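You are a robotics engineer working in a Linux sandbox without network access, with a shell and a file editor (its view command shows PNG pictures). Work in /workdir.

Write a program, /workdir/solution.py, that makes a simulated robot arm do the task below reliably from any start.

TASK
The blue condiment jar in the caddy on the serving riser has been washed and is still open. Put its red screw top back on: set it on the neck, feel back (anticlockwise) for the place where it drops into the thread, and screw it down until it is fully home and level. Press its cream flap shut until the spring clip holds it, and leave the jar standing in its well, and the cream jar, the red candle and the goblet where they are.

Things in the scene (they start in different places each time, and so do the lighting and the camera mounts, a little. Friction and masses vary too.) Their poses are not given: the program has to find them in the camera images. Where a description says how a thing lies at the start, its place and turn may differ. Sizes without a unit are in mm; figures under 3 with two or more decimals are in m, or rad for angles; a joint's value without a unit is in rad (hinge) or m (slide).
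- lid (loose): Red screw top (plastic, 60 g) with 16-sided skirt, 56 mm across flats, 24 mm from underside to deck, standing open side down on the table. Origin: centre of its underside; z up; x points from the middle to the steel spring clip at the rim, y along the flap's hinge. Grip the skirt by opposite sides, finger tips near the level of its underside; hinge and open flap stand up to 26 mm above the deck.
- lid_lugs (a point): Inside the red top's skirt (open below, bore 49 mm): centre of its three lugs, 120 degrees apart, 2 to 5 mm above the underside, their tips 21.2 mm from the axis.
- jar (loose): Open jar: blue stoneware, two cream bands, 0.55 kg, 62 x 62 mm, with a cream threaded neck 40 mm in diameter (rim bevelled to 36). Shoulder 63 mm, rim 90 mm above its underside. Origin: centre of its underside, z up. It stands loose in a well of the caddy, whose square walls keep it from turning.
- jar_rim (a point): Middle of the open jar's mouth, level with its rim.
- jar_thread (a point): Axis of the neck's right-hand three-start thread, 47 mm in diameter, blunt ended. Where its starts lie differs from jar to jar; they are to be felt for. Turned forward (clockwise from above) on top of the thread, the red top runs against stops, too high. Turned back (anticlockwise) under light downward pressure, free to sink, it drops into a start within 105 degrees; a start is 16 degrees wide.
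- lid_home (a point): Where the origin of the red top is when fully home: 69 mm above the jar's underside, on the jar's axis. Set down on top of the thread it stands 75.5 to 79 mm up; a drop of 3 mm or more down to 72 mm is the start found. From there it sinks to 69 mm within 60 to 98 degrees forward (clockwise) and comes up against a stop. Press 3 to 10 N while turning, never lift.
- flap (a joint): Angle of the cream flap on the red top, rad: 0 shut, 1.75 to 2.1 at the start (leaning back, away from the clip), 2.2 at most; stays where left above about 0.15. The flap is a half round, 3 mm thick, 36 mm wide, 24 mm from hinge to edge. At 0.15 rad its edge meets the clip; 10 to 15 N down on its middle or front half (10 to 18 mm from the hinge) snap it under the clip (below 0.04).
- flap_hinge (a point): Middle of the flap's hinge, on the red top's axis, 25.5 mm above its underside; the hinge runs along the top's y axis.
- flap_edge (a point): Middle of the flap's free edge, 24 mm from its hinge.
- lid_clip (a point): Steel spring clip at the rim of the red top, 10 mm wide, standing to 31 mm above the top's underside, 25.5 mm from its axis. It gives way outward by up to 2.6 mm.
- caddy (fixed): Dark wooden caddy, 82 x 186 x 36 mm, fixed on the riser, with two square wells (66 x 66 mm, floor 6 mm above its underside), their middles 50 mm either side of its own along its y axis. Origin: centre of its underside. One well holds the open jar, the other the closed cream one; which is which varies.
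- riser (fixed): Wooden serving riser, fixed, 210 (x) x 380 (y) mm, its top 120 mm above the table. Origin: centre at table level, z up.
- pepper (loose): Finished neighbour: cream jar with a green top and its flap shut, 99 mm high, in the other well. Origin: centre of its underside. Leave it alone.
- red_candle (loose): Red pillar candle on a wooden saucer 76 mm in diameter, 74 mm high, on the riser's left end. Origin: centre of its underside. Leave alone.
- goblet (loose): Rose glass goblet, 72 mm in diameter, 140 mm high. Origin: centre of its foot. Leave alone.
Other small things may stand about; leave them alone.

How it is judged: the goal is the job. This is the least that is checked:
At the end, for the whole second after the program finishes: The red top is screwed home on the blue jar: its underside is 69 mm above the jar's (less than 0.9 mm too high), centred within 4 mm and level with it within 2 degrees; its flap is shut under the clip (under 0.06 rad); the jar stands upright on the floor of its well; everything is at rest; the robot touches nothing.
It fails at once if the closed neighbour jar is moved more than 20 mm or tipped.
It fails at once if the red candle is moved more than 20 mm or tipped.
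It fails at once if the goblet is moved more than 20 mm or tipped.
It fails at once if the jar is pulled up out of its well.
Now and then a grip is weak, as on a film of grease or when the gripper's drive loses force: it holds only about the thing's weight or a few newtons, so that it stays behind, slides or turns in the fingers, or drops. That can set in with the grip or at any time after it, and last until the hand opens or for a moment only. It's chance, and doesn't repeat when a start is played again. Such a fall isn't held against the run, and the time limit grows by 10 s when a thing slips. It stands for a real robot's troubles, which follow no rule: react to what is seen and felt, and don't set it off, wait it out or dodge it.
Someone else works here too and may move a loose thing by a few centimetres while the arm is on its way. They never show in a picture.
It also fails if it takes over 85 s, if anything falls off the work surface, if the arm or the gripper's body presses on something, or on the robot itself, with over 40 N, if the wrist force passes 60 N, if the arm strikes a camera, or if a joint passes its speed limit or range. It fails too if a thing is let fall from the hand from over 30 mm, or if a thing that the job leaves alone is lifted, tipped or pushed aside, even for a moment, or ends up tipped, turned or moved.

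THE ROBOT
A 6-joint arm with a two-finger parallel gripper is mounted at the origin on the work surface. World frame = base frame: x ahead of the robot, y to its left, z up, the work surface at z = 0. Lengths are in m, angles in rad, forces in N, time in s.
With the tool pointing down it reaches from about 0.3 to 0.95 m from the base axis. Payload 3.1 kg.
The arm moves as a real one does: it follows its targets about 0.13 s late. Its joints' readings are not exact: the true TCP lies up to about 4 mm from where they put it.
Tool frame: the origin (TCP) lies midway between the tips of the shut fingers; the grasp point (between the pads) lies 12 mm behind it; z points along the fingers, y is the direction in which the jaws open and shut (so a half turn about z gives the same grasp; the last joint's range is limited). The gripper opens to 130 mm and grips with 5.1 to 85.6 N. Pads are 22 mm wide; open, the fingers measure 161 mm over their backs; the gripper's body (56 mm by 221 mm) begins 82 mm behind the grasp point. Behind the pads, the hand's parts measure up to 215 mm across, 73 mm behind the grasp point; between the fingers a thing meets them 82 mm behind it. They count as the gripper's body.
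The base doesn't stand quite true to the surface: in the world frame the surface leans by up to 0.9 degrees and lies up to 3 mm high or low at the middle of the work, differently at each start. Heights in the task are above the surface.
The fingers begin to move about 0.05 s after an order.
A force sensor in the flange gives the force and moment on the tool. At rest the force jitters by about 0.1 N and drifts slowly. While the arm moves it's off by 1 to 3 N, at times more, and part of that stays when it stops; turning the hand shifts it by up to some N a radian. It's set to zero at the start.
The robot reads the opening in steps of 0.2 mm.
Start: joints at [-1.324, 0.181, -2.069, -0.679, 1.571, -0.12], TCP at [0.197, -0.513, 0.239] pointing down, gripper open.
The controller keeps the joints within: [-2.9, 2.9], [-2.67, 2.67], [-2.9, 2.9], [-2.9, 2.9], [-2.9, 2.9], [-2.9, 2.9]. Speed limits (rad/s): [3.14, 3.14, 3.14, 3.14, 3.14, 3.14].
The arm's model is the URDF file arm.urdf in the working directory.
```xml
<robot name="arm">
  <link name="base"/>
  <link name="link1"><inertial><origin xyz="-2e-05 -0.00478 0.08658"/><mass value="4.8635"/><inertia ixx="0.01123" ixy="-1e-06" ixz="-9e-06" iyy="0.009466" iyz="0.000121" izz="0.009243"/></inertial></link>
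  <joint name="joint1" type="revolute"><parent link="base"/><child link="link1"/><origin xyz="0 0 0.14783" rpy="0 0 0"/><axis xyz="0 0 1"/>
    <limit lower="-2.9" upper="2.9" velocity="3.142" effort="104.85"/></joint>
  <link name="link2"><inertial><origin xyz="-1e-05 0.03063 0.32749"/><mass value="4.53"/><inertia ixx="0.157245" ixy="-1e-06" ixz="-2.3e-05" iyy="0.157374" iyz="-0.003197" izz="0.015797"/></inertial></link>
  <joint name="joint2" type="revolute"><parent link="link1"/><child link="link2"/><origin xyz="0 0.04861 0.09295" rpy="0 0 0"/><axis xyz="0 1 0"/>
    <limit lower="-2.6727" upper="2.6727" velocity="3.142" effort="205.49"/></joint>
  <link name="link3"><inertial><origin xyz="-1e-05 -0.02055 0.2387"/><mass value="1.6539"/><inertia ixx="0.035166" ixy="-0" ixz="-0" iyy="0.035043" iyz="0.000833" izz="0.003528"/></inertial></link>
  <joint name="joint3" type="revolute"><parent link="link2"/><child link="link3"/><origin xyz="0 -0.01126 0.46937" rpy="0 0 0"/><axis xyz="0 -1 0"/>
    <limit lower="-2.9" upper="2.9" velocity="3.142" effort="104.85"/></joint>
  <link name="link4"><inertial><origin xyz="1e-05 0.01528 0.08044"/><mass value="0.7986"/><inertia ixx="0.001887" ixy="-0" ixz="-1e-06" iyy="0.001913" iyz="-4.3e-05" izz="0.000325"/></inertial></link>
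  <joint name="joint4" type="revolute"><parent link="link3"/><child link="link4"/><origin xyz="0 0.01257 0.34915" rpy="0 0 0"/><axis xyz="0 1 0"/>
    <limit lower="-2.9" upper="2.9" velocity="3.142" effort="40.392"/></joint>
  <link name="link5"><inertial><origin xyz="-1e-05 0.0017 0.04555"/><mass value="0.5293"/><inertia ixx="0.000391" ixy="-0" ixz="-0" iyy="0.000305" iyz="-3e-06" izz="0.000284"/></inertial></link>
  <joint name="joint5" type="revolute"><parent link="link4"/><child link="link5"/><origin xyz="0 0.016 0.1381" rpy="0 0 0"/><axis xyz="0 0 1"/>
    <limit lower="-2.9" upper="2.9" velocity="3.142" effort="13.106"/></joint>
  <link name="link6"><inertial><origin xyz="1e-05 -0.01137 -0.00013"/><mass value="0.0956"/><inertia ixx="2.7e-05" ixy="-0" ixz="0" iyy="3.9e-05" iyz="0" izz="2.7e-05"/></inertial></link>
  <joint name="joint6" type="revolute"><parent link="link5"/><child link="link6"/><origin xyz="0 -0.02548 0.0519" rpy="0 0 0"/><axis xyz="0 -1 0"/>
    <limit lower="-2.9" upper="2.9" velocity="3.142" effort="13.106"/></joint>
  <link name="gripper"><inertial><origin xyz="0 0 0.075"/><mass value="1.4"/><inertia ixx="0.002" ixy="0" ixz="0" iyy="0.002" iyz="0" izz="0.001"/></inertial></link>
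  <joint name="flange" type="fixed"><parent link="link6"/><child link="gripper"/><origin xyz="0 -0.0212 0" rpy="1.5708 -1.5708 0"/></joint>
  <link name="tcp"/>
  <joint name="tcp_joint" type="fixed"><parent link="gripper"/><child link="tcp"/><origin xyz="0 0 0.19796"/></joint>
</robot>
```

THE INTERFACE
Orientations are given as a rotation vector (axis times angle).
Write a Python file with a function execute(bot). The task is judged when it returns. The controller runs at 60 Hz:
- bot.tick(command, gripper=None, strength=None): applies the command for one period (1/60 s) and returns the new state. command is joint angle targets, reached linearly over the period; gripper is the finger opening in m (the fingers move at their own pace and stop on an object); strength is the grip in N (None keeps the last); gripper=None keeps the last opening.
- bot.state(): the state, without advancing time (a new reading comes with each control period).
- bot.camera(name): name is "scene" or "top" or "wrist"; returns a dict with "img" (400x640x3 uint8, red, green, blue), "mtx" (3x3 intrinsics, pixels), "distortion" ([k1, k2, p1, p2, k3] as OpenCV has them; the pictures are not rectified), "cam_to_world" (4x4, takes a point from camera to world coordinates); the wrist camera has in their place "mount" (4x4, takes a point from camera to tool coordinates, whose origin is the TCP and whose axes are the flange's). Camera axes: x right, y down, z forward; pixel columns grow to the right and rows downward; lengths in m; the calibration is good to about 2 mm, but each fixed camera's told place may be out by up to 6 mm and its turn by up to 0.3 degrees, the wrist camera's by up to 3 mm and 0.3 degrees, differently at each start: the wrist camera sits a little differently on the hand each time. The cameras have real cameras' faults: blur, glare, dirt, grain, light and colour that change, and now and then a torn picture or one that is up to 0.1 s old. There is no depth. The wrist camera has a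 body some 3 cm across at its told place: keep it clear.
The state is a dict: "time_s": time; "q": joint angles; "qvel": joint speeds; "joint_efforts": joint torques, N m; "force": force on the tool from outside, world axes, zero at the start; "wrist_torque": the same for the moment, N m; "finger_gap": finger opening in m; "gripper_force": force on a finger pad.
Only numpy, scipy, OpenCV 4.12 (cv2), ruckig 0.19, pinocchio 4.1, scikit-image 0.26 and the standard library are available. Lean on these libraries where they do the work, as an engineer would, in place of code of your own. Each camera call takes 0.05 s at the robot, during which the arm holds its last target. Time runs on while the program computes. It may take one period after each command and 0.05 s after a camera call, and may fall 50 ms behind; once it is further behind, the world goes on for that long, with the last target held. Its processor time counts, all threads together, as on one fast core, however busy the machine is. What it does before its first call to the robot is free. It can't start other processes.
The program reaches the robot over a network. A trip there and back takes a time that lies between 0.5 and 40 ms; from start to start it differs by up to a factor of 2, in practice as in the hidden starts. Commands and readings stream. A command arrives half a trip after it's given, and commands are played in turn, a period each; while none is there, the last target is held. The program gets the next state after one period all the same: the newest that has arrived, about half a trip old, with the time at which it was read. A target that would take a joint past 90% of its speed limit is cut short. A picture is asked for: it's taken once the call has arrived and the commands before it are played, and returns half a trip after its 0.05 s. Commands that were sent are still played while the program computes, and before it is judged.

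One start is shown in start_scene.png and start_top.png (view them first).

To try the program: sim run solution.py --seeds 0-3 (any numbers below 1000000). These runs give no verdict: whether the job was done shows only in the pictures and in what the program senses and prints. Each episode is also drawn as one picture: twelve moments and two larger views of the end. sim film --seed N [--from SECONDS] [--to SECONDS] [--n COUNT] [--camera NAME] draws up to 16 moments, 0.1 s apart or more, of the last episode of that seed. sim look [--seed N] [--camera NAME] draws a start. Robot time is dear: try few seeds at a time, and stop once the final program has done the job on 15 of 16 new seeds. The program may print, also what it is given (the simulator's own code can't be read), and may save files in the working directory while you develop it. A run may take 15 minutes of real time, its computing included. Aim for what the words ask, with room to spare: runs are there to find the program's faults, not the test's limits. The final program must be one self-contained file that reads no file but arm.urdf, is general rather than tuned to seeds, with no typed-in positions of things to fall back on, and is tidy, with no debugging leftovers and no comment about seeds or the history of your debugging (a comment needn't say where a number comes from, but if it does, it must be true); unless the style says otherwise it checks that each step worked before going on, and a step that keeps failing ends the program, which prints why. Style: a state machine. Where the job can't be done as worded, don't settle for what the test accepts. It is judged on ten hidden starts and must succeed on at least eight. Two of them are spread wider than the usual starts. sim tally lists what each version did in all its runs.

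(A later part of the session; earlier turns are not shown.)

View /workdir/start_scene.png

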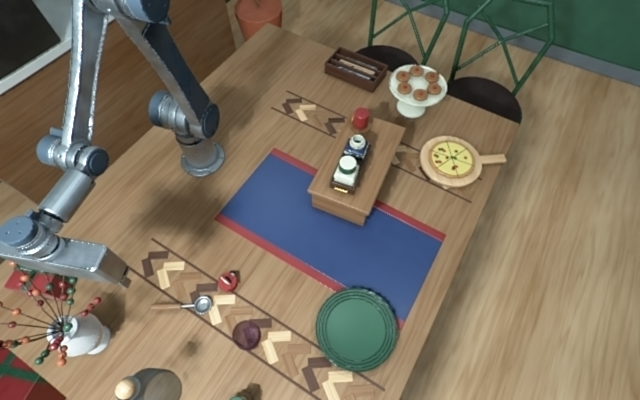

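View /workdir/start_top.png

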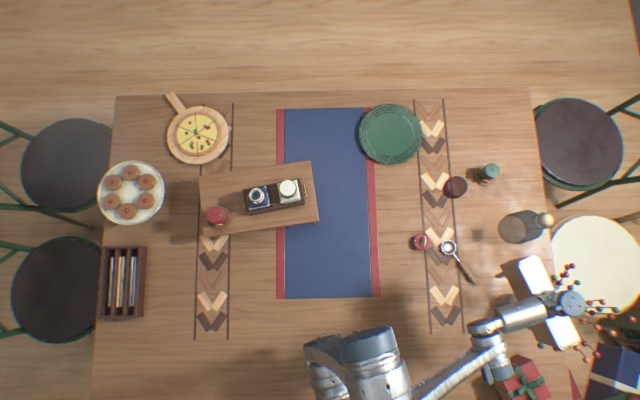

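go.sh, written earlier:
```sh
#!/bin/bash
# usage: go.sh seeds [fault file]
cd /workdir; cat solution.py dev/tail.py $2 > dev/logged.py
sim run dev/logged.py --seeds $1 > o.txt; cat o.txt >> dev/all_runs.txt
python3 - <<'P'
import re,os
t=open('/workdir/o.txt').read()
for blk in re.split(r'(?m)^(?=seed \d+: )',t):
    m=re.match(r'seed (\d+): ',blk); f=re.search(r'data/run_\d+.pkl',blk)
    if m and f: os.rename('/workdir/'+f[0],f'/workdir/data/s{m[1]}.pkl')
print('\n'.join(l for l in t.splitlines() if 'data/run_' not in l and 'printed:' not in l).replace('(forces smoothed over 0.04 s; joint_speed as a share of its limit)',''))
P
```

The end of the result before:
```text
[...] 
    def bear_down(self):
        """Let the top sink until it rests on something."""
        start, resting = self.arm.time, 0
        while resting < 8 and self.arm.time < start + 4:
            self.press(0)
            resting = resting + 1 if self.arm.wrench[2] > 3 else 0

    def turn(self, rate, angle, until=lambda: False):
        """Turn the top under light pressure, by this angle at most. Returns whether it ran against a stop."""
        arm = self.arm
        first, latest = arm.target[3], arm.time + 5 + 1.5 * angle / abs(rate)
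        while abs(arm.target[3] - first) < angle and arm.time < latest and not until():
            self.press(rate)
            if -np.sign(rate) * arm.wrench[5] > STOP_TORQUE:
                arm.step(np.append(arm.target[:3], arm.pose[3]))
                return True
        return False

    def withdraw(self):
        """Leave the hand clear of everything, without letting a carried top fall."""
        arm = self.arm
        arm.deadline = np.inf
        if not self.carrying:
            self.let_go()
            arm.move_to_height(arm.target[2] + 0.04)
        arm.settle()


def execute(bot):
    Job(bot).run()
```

```bash
cd /workdir && wc -l solution.py && sed -n 1,520p solution.py
```

```bash
cd /workdir && sed -n 520,1100p solution.py
```

```bash
cd /workdir && cat dev/go.sh dev/tail.py; sim tally
```

```text
1102 solution.py
"""Screw the red top onto the blue jar and press its flap shut.

The fixed cameras find things roughly, the wrist camera finds them exactly, and heights are
taken by touch. The job is a state machine (class Job): each state checks its own result and
returns the next state, or raises a Setback that says what went wrong and where to resume.
Lengths are in m, angles in rad, forces in N. A hand pose is (x, y, z, yaw), pointing down.
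"""
from collections import Counter, deque
from dataclasses import dataclass
from enum import Enum, auto

import cv2
import numpy as np
import pinocchio as pin
from ruckig import InputParameter, Ruckig, Synchronization, Trajectory
from scipy import ndimage, optimize
from skimage.feature import peak_local_max

cv2.setNumThreads(1)

# Furniture, with heights above the table.
RISER_TOP = 0.120
RISER_HALF = np.array([0.105, 0.190])
CADDY_HALF = np.array([0.041, 0.093])
WELL_SPACING = 0.100
JAR_FLOOR = 0.126
NEIGHBOUR_HEIGHT = 0.099
GOBLET_RADIUS, GOBLET_HEIGHT = 0.036, 0.140

# The jar, with heights above its underside. The last three are levels of the top's underside.
MOUTH_RADIUS, THREAD_RADIUS = 0.016, 0.0235
SHOULDER, THREAD_CREST, RIM = 0.063, 0.078, 0.090
ON_THREAD = (0.0755, 0.079)
IN_START = 0.072
HOME = 0.069
ENGAGED = (IN_START + ON_THREAD[0]) / 2

# The red top, with heights above its underside. Its flats lie half a side off its own axes.
LID_RADIUS, LID_SIDE = 0.028, 2 * np.pi / 16
DECK, HINGE, SHUT_FLAP, CLIP_TOP = 0.024, 0.0255, 0.027, 0.031
FLAP_LENGTH, FLAP_HALF_WIDTH = 0.024, 0.018

# The hand.
PAD_HALF = 0.011
OPEN, SQUEEZED, GRIP_FORCE = 0.078, 0.046, 45.0
GRIP_HEIGHT = 0.003          # finger tips above the top's underside
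TRAVEL_HEIGHT = 0.262        # finger tips above the table
TURN_PRESS, FLAP_PRESS = 5.5, 15.0
STOP_TORQUE = 0.45
MAX_PULL = 4.5               # less than the jar's weight
LEVEL_ERROR = 0.0013         # how far the held top's height may be misjudged
SENSOR_LEVER = 0.2           # from the force sensor to the held top

PERIOD = 1 / 60
TIME_LIMIT, SLIP_ALLOWANCE = 85.0, 10.0
MAX_SETBACKS = 4


class State(Enum):
    SURVEY = auto()
    LOCATE_JAR = auto()
    LOCATE_LID = auto()
    APPROACH = auto()
    LOWER = auto()
    PICK_UP = auto()
    CARRY = auto()
    SET_ON_NECK = auto()
    FEEL_BACK = auto()
    SCREW_DOWN = auto()
    SHUT_FLAP = auto()
    SEARCH = auto()
    REGRIP = auto()
    STRAIGHTEN = auto()
    DONE = auto()


class Setback(Exception):
    """A step did not work; the job can go on from `resume`."""

    def __init__(self, reason, resume):
        super().__init__(reason)
        self.resume = resume


class GiveUp(Exception):
    """The job cannot go on."""


# ---------------------------------------------------------------- plane geometry

def unit(angle):
    return np.stack([np.cos(angle), np.sin(angle)], axis=-1)


def turned(angle):
    """Rotation matrix of the plane."""
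    return np.array([unit(angle), unit(angle + np.pi / 2)]).T


def wrapped(angle, period=2 * np.pi):
    return (angle + period / 2) % period - period / 2


def pointing_down(yaw):
    cos, sin = unit(yaw)
    return np.array([[cos, sin, 0], [sin, -cos, 0], [0, 0, -1]])


def at_height(points, height):
    return np.column_stack([points, np.broadcast_to(height, len(points))])


def onto_plane(points, eye, height):
    """Where points appear on a level plane when seen from `eye`."""
    return eye[:2] + (points[..., :2] - eye[:2]) * (eye[2] - height) / (eye[2] - points[..., 2:])


@dataclass
class Rectangle:
    centre: np.ndarray
    heading: float
    half: np.ndarray

    def distance(self, points):
        """Distance of points from the edge, negative inside."""
        beyond = np.abs((points - self.centre) @ turned(self.heading)) - self.half
        return np.linalg.norm(np.maximum(beyond, 0), axis=-1) + np.minimum(beyond.max(axis=-1), 0)

    def edge(self):
        corners = self.half * np.array([(1, 1), (1, -1), (-1, -1), (-1, 1)])
        points = np.linspace(corners, np.roll(corners, 1, axis=0), 60).reshape(-1, 2)
        return self.centre + points @ turned(self.heading).T


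# ---------------------------------------------------------------- pictures

RED = np.float32([1, -1.4, 0.4])
ROSE = np.float32([1, -2, 1])
LIGHT = np.float32([0.5, 0.5, 0])
RAYS = unit(np.arange(64) * 2 * np.pi / 64)


class Grid:
    """Square cells on a level plane; rows run along x and columns along y."""

    def __init__(self, centre, half, step):
        self.step = step
        self.shape = tuple(2 * np.round(np.broadcast_to(half, 2) / step).astype(int) + 1)
        self.corner = np.asarray(centre) - step * (np.array(self.shape) - 1) / 2

    def point(self, cell):
        return self.corner + self.step * np.asarray(cell)

    def points(self):
        return self.point(np.moveaxis(np.indices(self.shape), 0, -1))

    def sample(self, layer, points):
        cells = ((points - self.corner) / self.step).astype(np.float32)
        flat = cells.reshape(-1, cells.shape[-2], 2)
        values = cv2.remap(layer, flat[..., 1], flat[..., 0], cv2.INTER_LINEAR, borderMode=cv2.BORDER_REPLICATE)
        return values.reshape(cells.shape[:-1] + layer.shape[2:])

    def blur(self, layer, sigma):
        return cv2.GaussianBlur(layer, (0, 0), sigma / self.step)

    def disc(self, diameter):
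        size = 2 * round(diameter / self.step / 2) + 1
        return cv2.getStructuringElement(cv2.MORPH_ELLIPSE, (size, size))

    def ring(self, layer, radius, count=16):
        """The layer as it is `radius` away from each cell, in `count` directions."""
        offsets = np.round(unit(np.arange(count) * 2 * np.pi / count) * radius / self.step).astype(int)
        pad = np.abs(offsets).max()
        padded = np.pad(layer, pad, mode="edge")
        rows, columns = self.shape
        return np.stack([padded[i:i + rows, j:j + columns] for i, j in offsets + pad], axis=-1)

    def peaks(self, score, count):
        """Places of the highest peaks, the best first."""
        cells = peak_local_max(score, min_distance=round(0.024 / self.step), num_peaks=count, exclude_border=False)
        return [self.point(cell) for cell in cells]


class View:
    """A picture and the pose of the camera that took it."""

    def __init__(self, frame, pose):
        self.frame = frame
        self.axes, self.eye = pose[:3, :3], pose[:3, 3]

    def plan(self, grid, height):
        """The picture laid out on the level plane at this height; lifted off black, so logs can be taken."""
        to_world = np.array([[0, grid.step, grid.corner[0]], [grid.step, 0, grid.corner[1]], [0, 0, height]])
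        to_world[:, 2] -= self.eye
        maps = cv2.initUndistortRectifyMap(np.asarray(self.frame["mtx"]), np.asarray(self.frame["distortion"]), None,
                                           np.linalg.inv(self.axes.T @ to_world), grid.shape[::-1], cv2.CV_32FC1)
        return cv2.remap(self.frame["img"], *maps, cv2.INTER_LINEAR, borderMode=cv2.BORDER_REPLICATE) + np.float32(12)

    def shade(self, grid, height, colour, sigma):
        """A mix of the log colours on that plane; brightness cancels if the mix sums to zero."""
        return grid.blur(np.log(self.plan(grid, height)) @ colour, sigma)


# ---------------------------------------------------------------- finding things roughly

WORK_AREA = Grid((0.6, 0.0), (0.36, 0.6), 0.004)    # what the arm can reach ahead of itself
IN_REACH = np.abs(np.linalg.norm(WORK_AREA.points(), axis=-1) - 0.6) < 0.28


def all_round(contrast):
    """Mean contrast of the weaker three quarters of the directions."""
    return np.sort(contrast, axis=-1)[..., :contrast.shape[-1] * 3 // 4].mean(axis=-1)


def agreed(scores):
    """The score that both fixed cameras support, allowing for their errors of calibration."""
    first, second = (cv2.dilate(np.maximum(score, 0), WORK_AREA.disc(0.02)) for score in scores)
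    return WORK_AREA.blur(np.sqrt(first * second), 0.006)


def find_caddy(views):
    """The open jar (a light ring round a dark mouth) and the caddy it shares with a light disc."""
    grid, mouths, discs = WORK_AREA, [], []
    for view in views:
        light = view.shade(grid, JAR_FLOOR + RIM, LIGHT, 0.002)
        neck = grid.ring(light, 0.019)
        mouths.append(np.minimum(all_round(neck - light[..., None]), (neck - grid.ring(light, 0.031)).mean(axis=-1)))
        discs.append((np.minimum(light[..., None], grid.ring(light, 0.016)) - grid.ring(light, 0.044)).mean(axis=-1))
    beside = grid.ring(agreed(discs), WELL_SPACING, 72)
    cell = np.unravel_index((agreed(mouths) * beside.max(axis=-1)).argmax(), grid.shape)
    jar, along = grid.point(cell), beside[cell].argmax() * 2 * np.pi / 72
    return jar, Rectangle(jar + WELL_SPACING / 2 * unit(along), along - np.pi / 2, CADDY_HALF)


def find_riser(views, caddy):
    """The rectangle of the riser's size round the caddy that has the sharpest edges in both views."""
    grid, lattice = Grid(caddy.centre, 0.36, 0.004), Grid((0, 0), 0.32, 0.004).points()
    plans = [grid.blur(np.log(view.plan(grid, RISER_TOP)), 0.003) for view in views]
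    half = np.round(RISER_HALF / grid.step).astype(int)
    bears_caddy = (np.abs(lattice) <= RISER_HALF - CADDY_HALF).all(axis=-1)
    found = []
    for heading in caddy.heading + np.radians(np.arange(-18, 19, 2)):
        places = caddy.centre + lattice @ turned(heading).T
        layers = [grid.sample(plan, places) for plan in plans]
        score = 0
        for axis, side in ((0, (2 * half[1], 1)), (1, (1, 2 * half[0]))):
            slopes = [np.minimum(np.abs(np.gradient(layer, axis=axis)).sum(axis=-1), 0.15) for layer in layers]
            lines = np.sqrt(np.prod([cv2.dilate(cv2.blur(slope, side), np.ones((3, 3))) for slope in slopes], axis=0))
            score = score + np.roll(lines, half[axis], axis) + np.roll(lines, -half[axis], axis)
        score = grid.blur(score, 0.004)[bears_caddy]
        found.append((score.max(), Rectangle(places[bears_caddy][score.argmax()], heading, RISER_HALF)))
    return max(found, key=lambda entry: entry[0])[1]


def lid_score(view, grid, base):
    """How much each cell looks like the middle of a red patch of the top's size standing at this height."""
    red = view.shade(grid, base + DECK, RED, 0.002)
    red = np.maximum(red, np.median(red))
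    flap_filled = cv2.morphologyEx(red, cv2.MORPH_CLOSE, grid.disc(0.03))
    return cv2.erode(flap_filled, grid.disc(0.04)) - np.median(grid.ring(red, 0.042), axis=-1)


def goblet_score(view):
    grid = WORK_AREA
    rose = view.shade(grid, GOBLET_HEIGHT - 0.025, ROSE, 0.003)
    rose = np.maximum(rose, np.median(rose))
    return all_round(grid.ring(rose, 0.022) - grid.ring(rose, 0.046))


def stereo_points(views, lid, base):
    """Points that stand above the surface round the top, from two wrist views set apart along x."""
    left, right = sorted(views, key=lambda view: view.eye[0])
    grid, plane = Grid(lid, (0.36, 0.2), 0.002), base - 0.015
    pair = [cv2.transpose(cv2.convertScaleAbs(np.log(view.plan(grid, plane)), alpha=80, beta=-198))
            for view in (left, right)]
    matcher = cv2.StereoSGBM_create(0, 48, 5, P1=600, P2=3600, disp12MaxDiff=1, uniquenessRatio=10,
                                    speckleWindowSize=40, speckleRange=1)
    disparity = matcher.compute(*pair).astype(np.float32) / 16
    rows, columns = np.indices(disparity.shape, dtype=np.float32)

    def misfit(shift):
        moved = cv2.remap(pair[1], columns - shift, rows, cv2.INTER_LINEAR)
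        difference = pair[0].astype(np.float32) - moved
        return cv2.blur(np.abs(difference - np.median(difference[::4, ::4], axis=(0, 1))).mean(axis=-1), (3, 3))

    # Keep only what the flat surface cannot explain, and nothing from where the fingers show.
    baseline = right.eye[0] - left.eye[0]
    expected = baseline * (base - plane) / (left.eye[2] - base) / grid.step
    level = np.median(np.append(disparity[np.abs(disparity - expected) < 1.5], expected))
    flat = np.min([misfit(np.float32(level + error)) for error in (-0.5, 0, 0.5)], axis=0)
    valid = ((disparity > level + 1.2) & (flat > 1.2 * misfit(disparity) + 1.5)).T
    valid &= grid.points()[..., 1] < left.eye[1] + 0.16
    parallax = disparity.T[valid] * grid.step
    points = at_height(grid.points()[valid], plane)
    points += (parallax / (parallax + baseline))[:, None] * (left.eye - points)
    reach = np.linalg.norm(points[:, :2] - lid, axis=1)
    return points[(reach > 0.042) & (reach < 0.2)]


# ---------------------------------------------------------------- finding things exactly

@dataclass
class Lid:
    centre: np.ndarray
    base: float         # height of its underside
    heading: float      # direction from its middle to the clip
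    flap: float


def find_circles(grid, layer, radius, count):
    """Centres round which the layer falls most evenly at this radius."""
    fall = grid.ring(layer, radius - 0.003, 24) - grid.ring(layer, radius + 0.003, 24)
    return grid.peaks(np.tanh(fall / 0.2).mean(axis=-1), count)


class Outline:
    """How well an outline (points about a centre, with outward normals) lies on a layer's falling edges."""
    STEPS = np.linspace(-0.008, 0.008, 161)

    def __init__(self, grid, layer, centre, points, normals):
        self.centre, self.normals = centre, normals
        profiles = grid.sample(layer, centre + points[:, None] + self.STEPS[:, None] * normals[:, None])
        fall = np.maximum(-ndimage.gaussian_filter1d(profiles, 8, axis=1, order=1, mode="nearest"), 0)
        self.fall = fall / (fall.max(axis=1, keepdims=True) + 0.4 * np.median(fall.max(axis=1)) + 1e-9)

    def support(self, centres):
        """Between 0 and about 0.7, for the outline moved to these centres."""
        steps = np.interp((centres - self.centre) @ self.normals.T, self.STEPS, np.arange(len(self.STEPS)))
        return self.fall[np.arange(len(self.normals)), np.round(steps).astype(int)].mean(axis=-1)

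    def best_centre(self):
        centres = Grid(self.centre, 0.004, 0.0002).points().reshape(-1, 2)
        return centres[self.support(centres).argmax()]


def see_neck(view, near):
    """Axis of the jar, from the light ring of its neck as seen from above, or None.

    The ring's inner edge is the foot of the neck where the bore is lit, and the rim where it is in shade."""
    height = JAR_FLOOR + THREAD_CREST
    wide = Grid(near, 0.05, 0.0015)
    for guess in find_circles(wide, -view.shade(wide, height, LIGHT, 0.0015), MOUTH_RADIUS, 3):
        grid = Grid(guess, 0.036, 0.0005)
        light = np.sqrt(view.plan(grid, height) @ LIGHT)
        bore = [onto_plane(at_height(guess + MOUTH_RADIUS * RAYS, JAR_FLOOR + end), view.eye, height) - guess
                for end in (SHOULDER, RIM)]
        outline = Outline(grid, light, guess, np.vstack([*bore, THREAD_RADIUS * RAYS]), np.vstack([-RAYS, -RAYS, RAYS]))
        centre = outline.best_centre()
        mouth, neck, shoulder = (grid.sample(light, centre + radius * RAYS) for radius in (0.01, 0.019, 0.027))
        if np.mean(neck > np.maximum(mouth, shoulder)) > 0.75 and np.median(neck / mouth) > 1.08:
            return centre
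    return None


def pale_parts(flap):
    """Corners of the flap and of the clip, in the top's own frame."""
    arc = FLAP_LENGTH * unit(np.linspace(-np.pi / 2, np.pi / 2, 13))
    along, across = np.insert(turned(flap).T, 1, 0, axis=1)
    face = arc[:, :1] * along + np.clip(arc[:, 1:], -FLAP_HALF_WIDTH, FLAP_HALF_WIDTH) * (0, 1, 0) + (0, 0, HINGE)
    clip = [(x, y, z) for x in (0.0235, 0.0275) for y in (-0.005, 0.005) for z in (DECK + 0.002, CLIP_TOP)]
    return np.vstack([face + 0.0015 * across, face - 0.0015 * across]), np.array(clip)


class LidFit:
    """Fits the top to one picture: its outline to the edge of the red, flap and clip to what is pale on the deck.

    A pose is (x, y, heading, flap angle)."""
    PATCH = Grid((0, 0), LID_RADIUS, 0.0008)
    ON_DECK = np.linalg.norm(PATCH.points(), axis=-1) < LID_RADIUS - 0.002
    DECK_POINTS = PATCH.points()[ON_DECK]

    def __init__(self, view, guess, base):
        self.eye, self.base = view.eye, base
        self.grid = grid = Grid(guess, 0.048, 0.0006)
        upper = (LID_RADIUS - 0.0005) * RAYS
        lower = onto_plane(at_height(guess + upper, base), view.eye, base + DECK) - guess
        foot_shows = ((lower - upper) * RAYS).sum(axis=1) > 0.002
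        pixel = (view.eye[2] - base - DECK) / view.frame["mtx"][0][0]
        self.outline = Outline(grid, grid.blur(view.plan(grid, base + DECK) @ RED, 0.8 * pixel), guess,
                               np.vstack([upper, lower[foot_shows]]), np.vstack([RAYS, RAYS[foot_shows]]))
        self.centre = self.outline.best_centre()
        red = view.shade(grid, base + DECK, RED, 0.4 * pixel)
        flap_red, deck_red = np.percentile(grid.sample(red, self.centre + self.DECK_POINTS), (4, 60))
        self.contrast = deck_red - flap_red
        self.paleness = np.clip((deck_red - red) / (self.contrast + 1e-6), 0, 1).astype(np.float32)

    def seen(self, points, pose):
        placed = at_height(pose[:2] + points[:, :2] @ turned(pose[2]).T, self.base + points[:, 2])
        return onto_plane(placed, self.eye, self.base + DECK)

    def likeness(self, pose):
        drawn = np.zeros(self.PATCH.shape, np.uint8)
        for part in pale_parts(pose[3]):
            cells = (self.seen(part, pose) - pose[:2] - self.PATCH.corner) / self.PATCH.step
            cv2.fillConvexPoly(drawn, cv2.convexHull((64 * cells[:, ::-1]).astype(np.int32)), 255, cv2.LINE_AA, 6)
        model = self.PATCH.blur(drawn.astype(np.float32), 0.001)[self.ON_DECK]
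        picture = self.grid.sample(self.paleness, pose[:2] + self.DECK_POINTS)
        model, picture = model - model.mean(), picture - picture.mean()
        return float(model @ picture / (np.linalg.norm(model) * np.linalg.norm(picture) + 1e-9))

    def score(self, pose):
        return self.likeness(pose) + self.outline.support(pose[:2])

    def clip_shows(self, pose):
        spots = np.array([(0.0245, y, CLIP_TOP - 0.002) for y in (-0.002, 0, 0.002, -0.009, 0.009)])
        values = self.grid.sample(self.paleness, self.seen(spots, pose))
        return values[:3].mean() - values[3:].mean()

    def refined(self, headings, flaps=(0.1, 1.1, 1.75, 2.05)):
        start = max((np.array([*self.centre, heading, flap]) for heading in headings for flap in flaps), key=self.likeness)
        scale = np.array([0.002, 0.002, 0.1, 0.1])
        limits = [(None, None)] * 3 + [(np.array([-0.05, 2.25]) - start[3]) / scale[3]]
        fit = optimize.minimize(lambda step: -self.score(start + scale * step), np.zeros(4), method="Nelder-Mead", bounds=limits,
                                options={"initial_simplex": np.eye(5, 4), "xatol": 0.05, "fatol": 0.001, "maxfev": 160})
        return start + scale * fit.x

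    def best_pose(self):
        """The flap looks much the same from behind, so the clip helps to decide which way the top faces."""
        first = self.refined(np.radians(np.arange(0, 360, 15)))
        return max(first, self.refined([first[2] + np.pi]), key=lambda pose: self.score(pose) + 0.3 * self.clip_shows(pose))


def see_lid(view, near, base, reach):
    """The top, if it stands upright at this height within `reach` of `near`, or None."""
    wide = Grid(near, reach + 0.04, 0.002)
    red = view.shade(wide, base + DECK, RED, 0.0015)
    guesses = find_circles(wide, np.maximum(red, np.median(red)), LID_RADIUS, 4)
    guesses += wide.peaks(wide.blur(lid_score(view, wide, base), 0.003), 2)
    fits = [LidFit(view, guess, base) for guess in guesses if np.abs(guess - near).max() < reach]
    for fit in sorted(fits, key=lambda fit: -fit.outline.support(fit.centre))[:2]:
        pose = fit.best_pose()
        # A half-pale disc is easily mimicked, so a top with its flap down needs a clearer outline.
        needed = 0.42 if pose[3] > 1 else 0.52
        if fit.score(pose) > 1.32 and fit.outline.support(pose[:2]) > needed and fit.contrast > 0.1:
            return Lid(pose[:2], base, *pose[2:])
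    return None


def track_lid(view, expected):
    """The top, if it is within a few millimetres of where it is expected, or None."""
    fit = LidFit(view, expected.centre, expected.base)
    pose = fit.refined([expected.heading], [expected.flap])
    if fit.likeness(pose) > 0.6 and fit.score(pose) > 1.15 and abs(pose[3] - expected.flap) < 0.6:
        return Lid(pose[:2], expected.base, *pose[2:])
    return None


# ---------------------------------------------------------------- room for the hand

# Parts of the open hand: offset along the tool's x, half sizes, underside above the finger tips.
HAND_PARTS = [
    (0.0, (PAD_HALF, OPEN / 2 + 0.016), 0.0),   # finger tips
    (0.0, (0.014, OPEN / 2 + 0.024), 0.03),     # finger roots
    (0.0, (0.028, 0.111), 0.085),               # body
    (0.06, (0.032, 0.022), 0.16),               # camera
]


def clearance(lid, yaw, points, ignore=0):
    """Sideways gap between the hand, lowered over the top, and all but the nearest `ignore` points."""
    gaps = [[np.inf] * (ignore + 1)]
    for offset, half, underside in HAND_PARTS:
        part = Rectangle(lid.centre + offset * unit(yaw), yaw, np.array(half))
        gaps.append(part.distance(points[points[:, 2] > lid.base + underside - 0.01, :2]))
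    return np.partition(np.concatenate(gaps), ignore)[ignore]


def nearest_flats(lid, yaw):
    """The yaw nearest this one at which the pads meet flats of the skirt."""
    return yaw + wrapped(lid.heading + LID_SIDE / 2 - yaw, LID_SIDE)


def choose_grasp(lid, known, sensed):
    """The yaw that leaves the hand most room, on flats of the skirt wherever there is room for that."""
    middle = nearest_flats(lid, np.arctan2(lid.centre[1], lid.centre[0]))

    def cost(quarter):
        yaw = middle + quarter * LID_SIDE / 4
        crowding = 2 * np.exp(-clearance(lid, yaw, known) / 0.008)
        crowding += np.exp(-max(clearance(lid, yaw, sensed, ignore=8), -0.005) / 0.008)
        return crowding + 0.2 * (quarter % 4 != 0) + 0.004 * abs(yaw + np.pi / 2)

    return middle + min(range(-24, 25), key=cost) * LID_SIDE / 4


# ---------------------------------------------------------------- the arm

class Arm:
    """Straight-line moves, touch and the wrist camera, with the hand pointing down."""

    def __init__(self, bot):
        self.model = pin.buildModelFromUrdf("arm.urdf")
        self.data = self.model.createData()
        self.frame = self.model.getFrameId("tcp")
        self.bot = bot
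        self.mount = np.array(bot.camera("wrist")["mount"], dtype=float)
        self.deadline = np.inf
        self.poses, self.wrenches, self.pad_forces = deque(maxlen=7), deque(maxlen=8), deque(maxlen=4)
        self.view = None
        self.zero = np.zeros(6)
        self.read(bot.state())
        self.joints = np.array(self.state["q"])
        self.start = self.target = self.pose.copy()

    def forward(self, joints):
        pin.framesForwardKinematics(self.model, self.data, np.asarray(joints))
        return self.data.oMf[self.frame].homogeneous.copy()

    def inverse(self, pose, joints):
        """Joints for this pose, found from nearby ones."""
        for _ in range(20):
            tool = self.forward(joints)
            error = np.append(pose[:3] - tool[:3, 3], pin.log3(pointing_down(pose[3]) @ tool[:3, :3].T))
            if error @ error < 1e-12:
                if (np.abs(joints) < self.model.upperPositionLimit - 0.03).all():
                    return joints
                break
            jacobian = pin.computeFrameJacobian(self.model, self.data, joints, self.frame, pin.LOCAL_WORLD_ALIGNED)
            joints = joints + np.linalg.solve(jacobian, error)
        raise GiveUp(f"the arm cannot reach the pose {np.round(pose, 3)}")
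```

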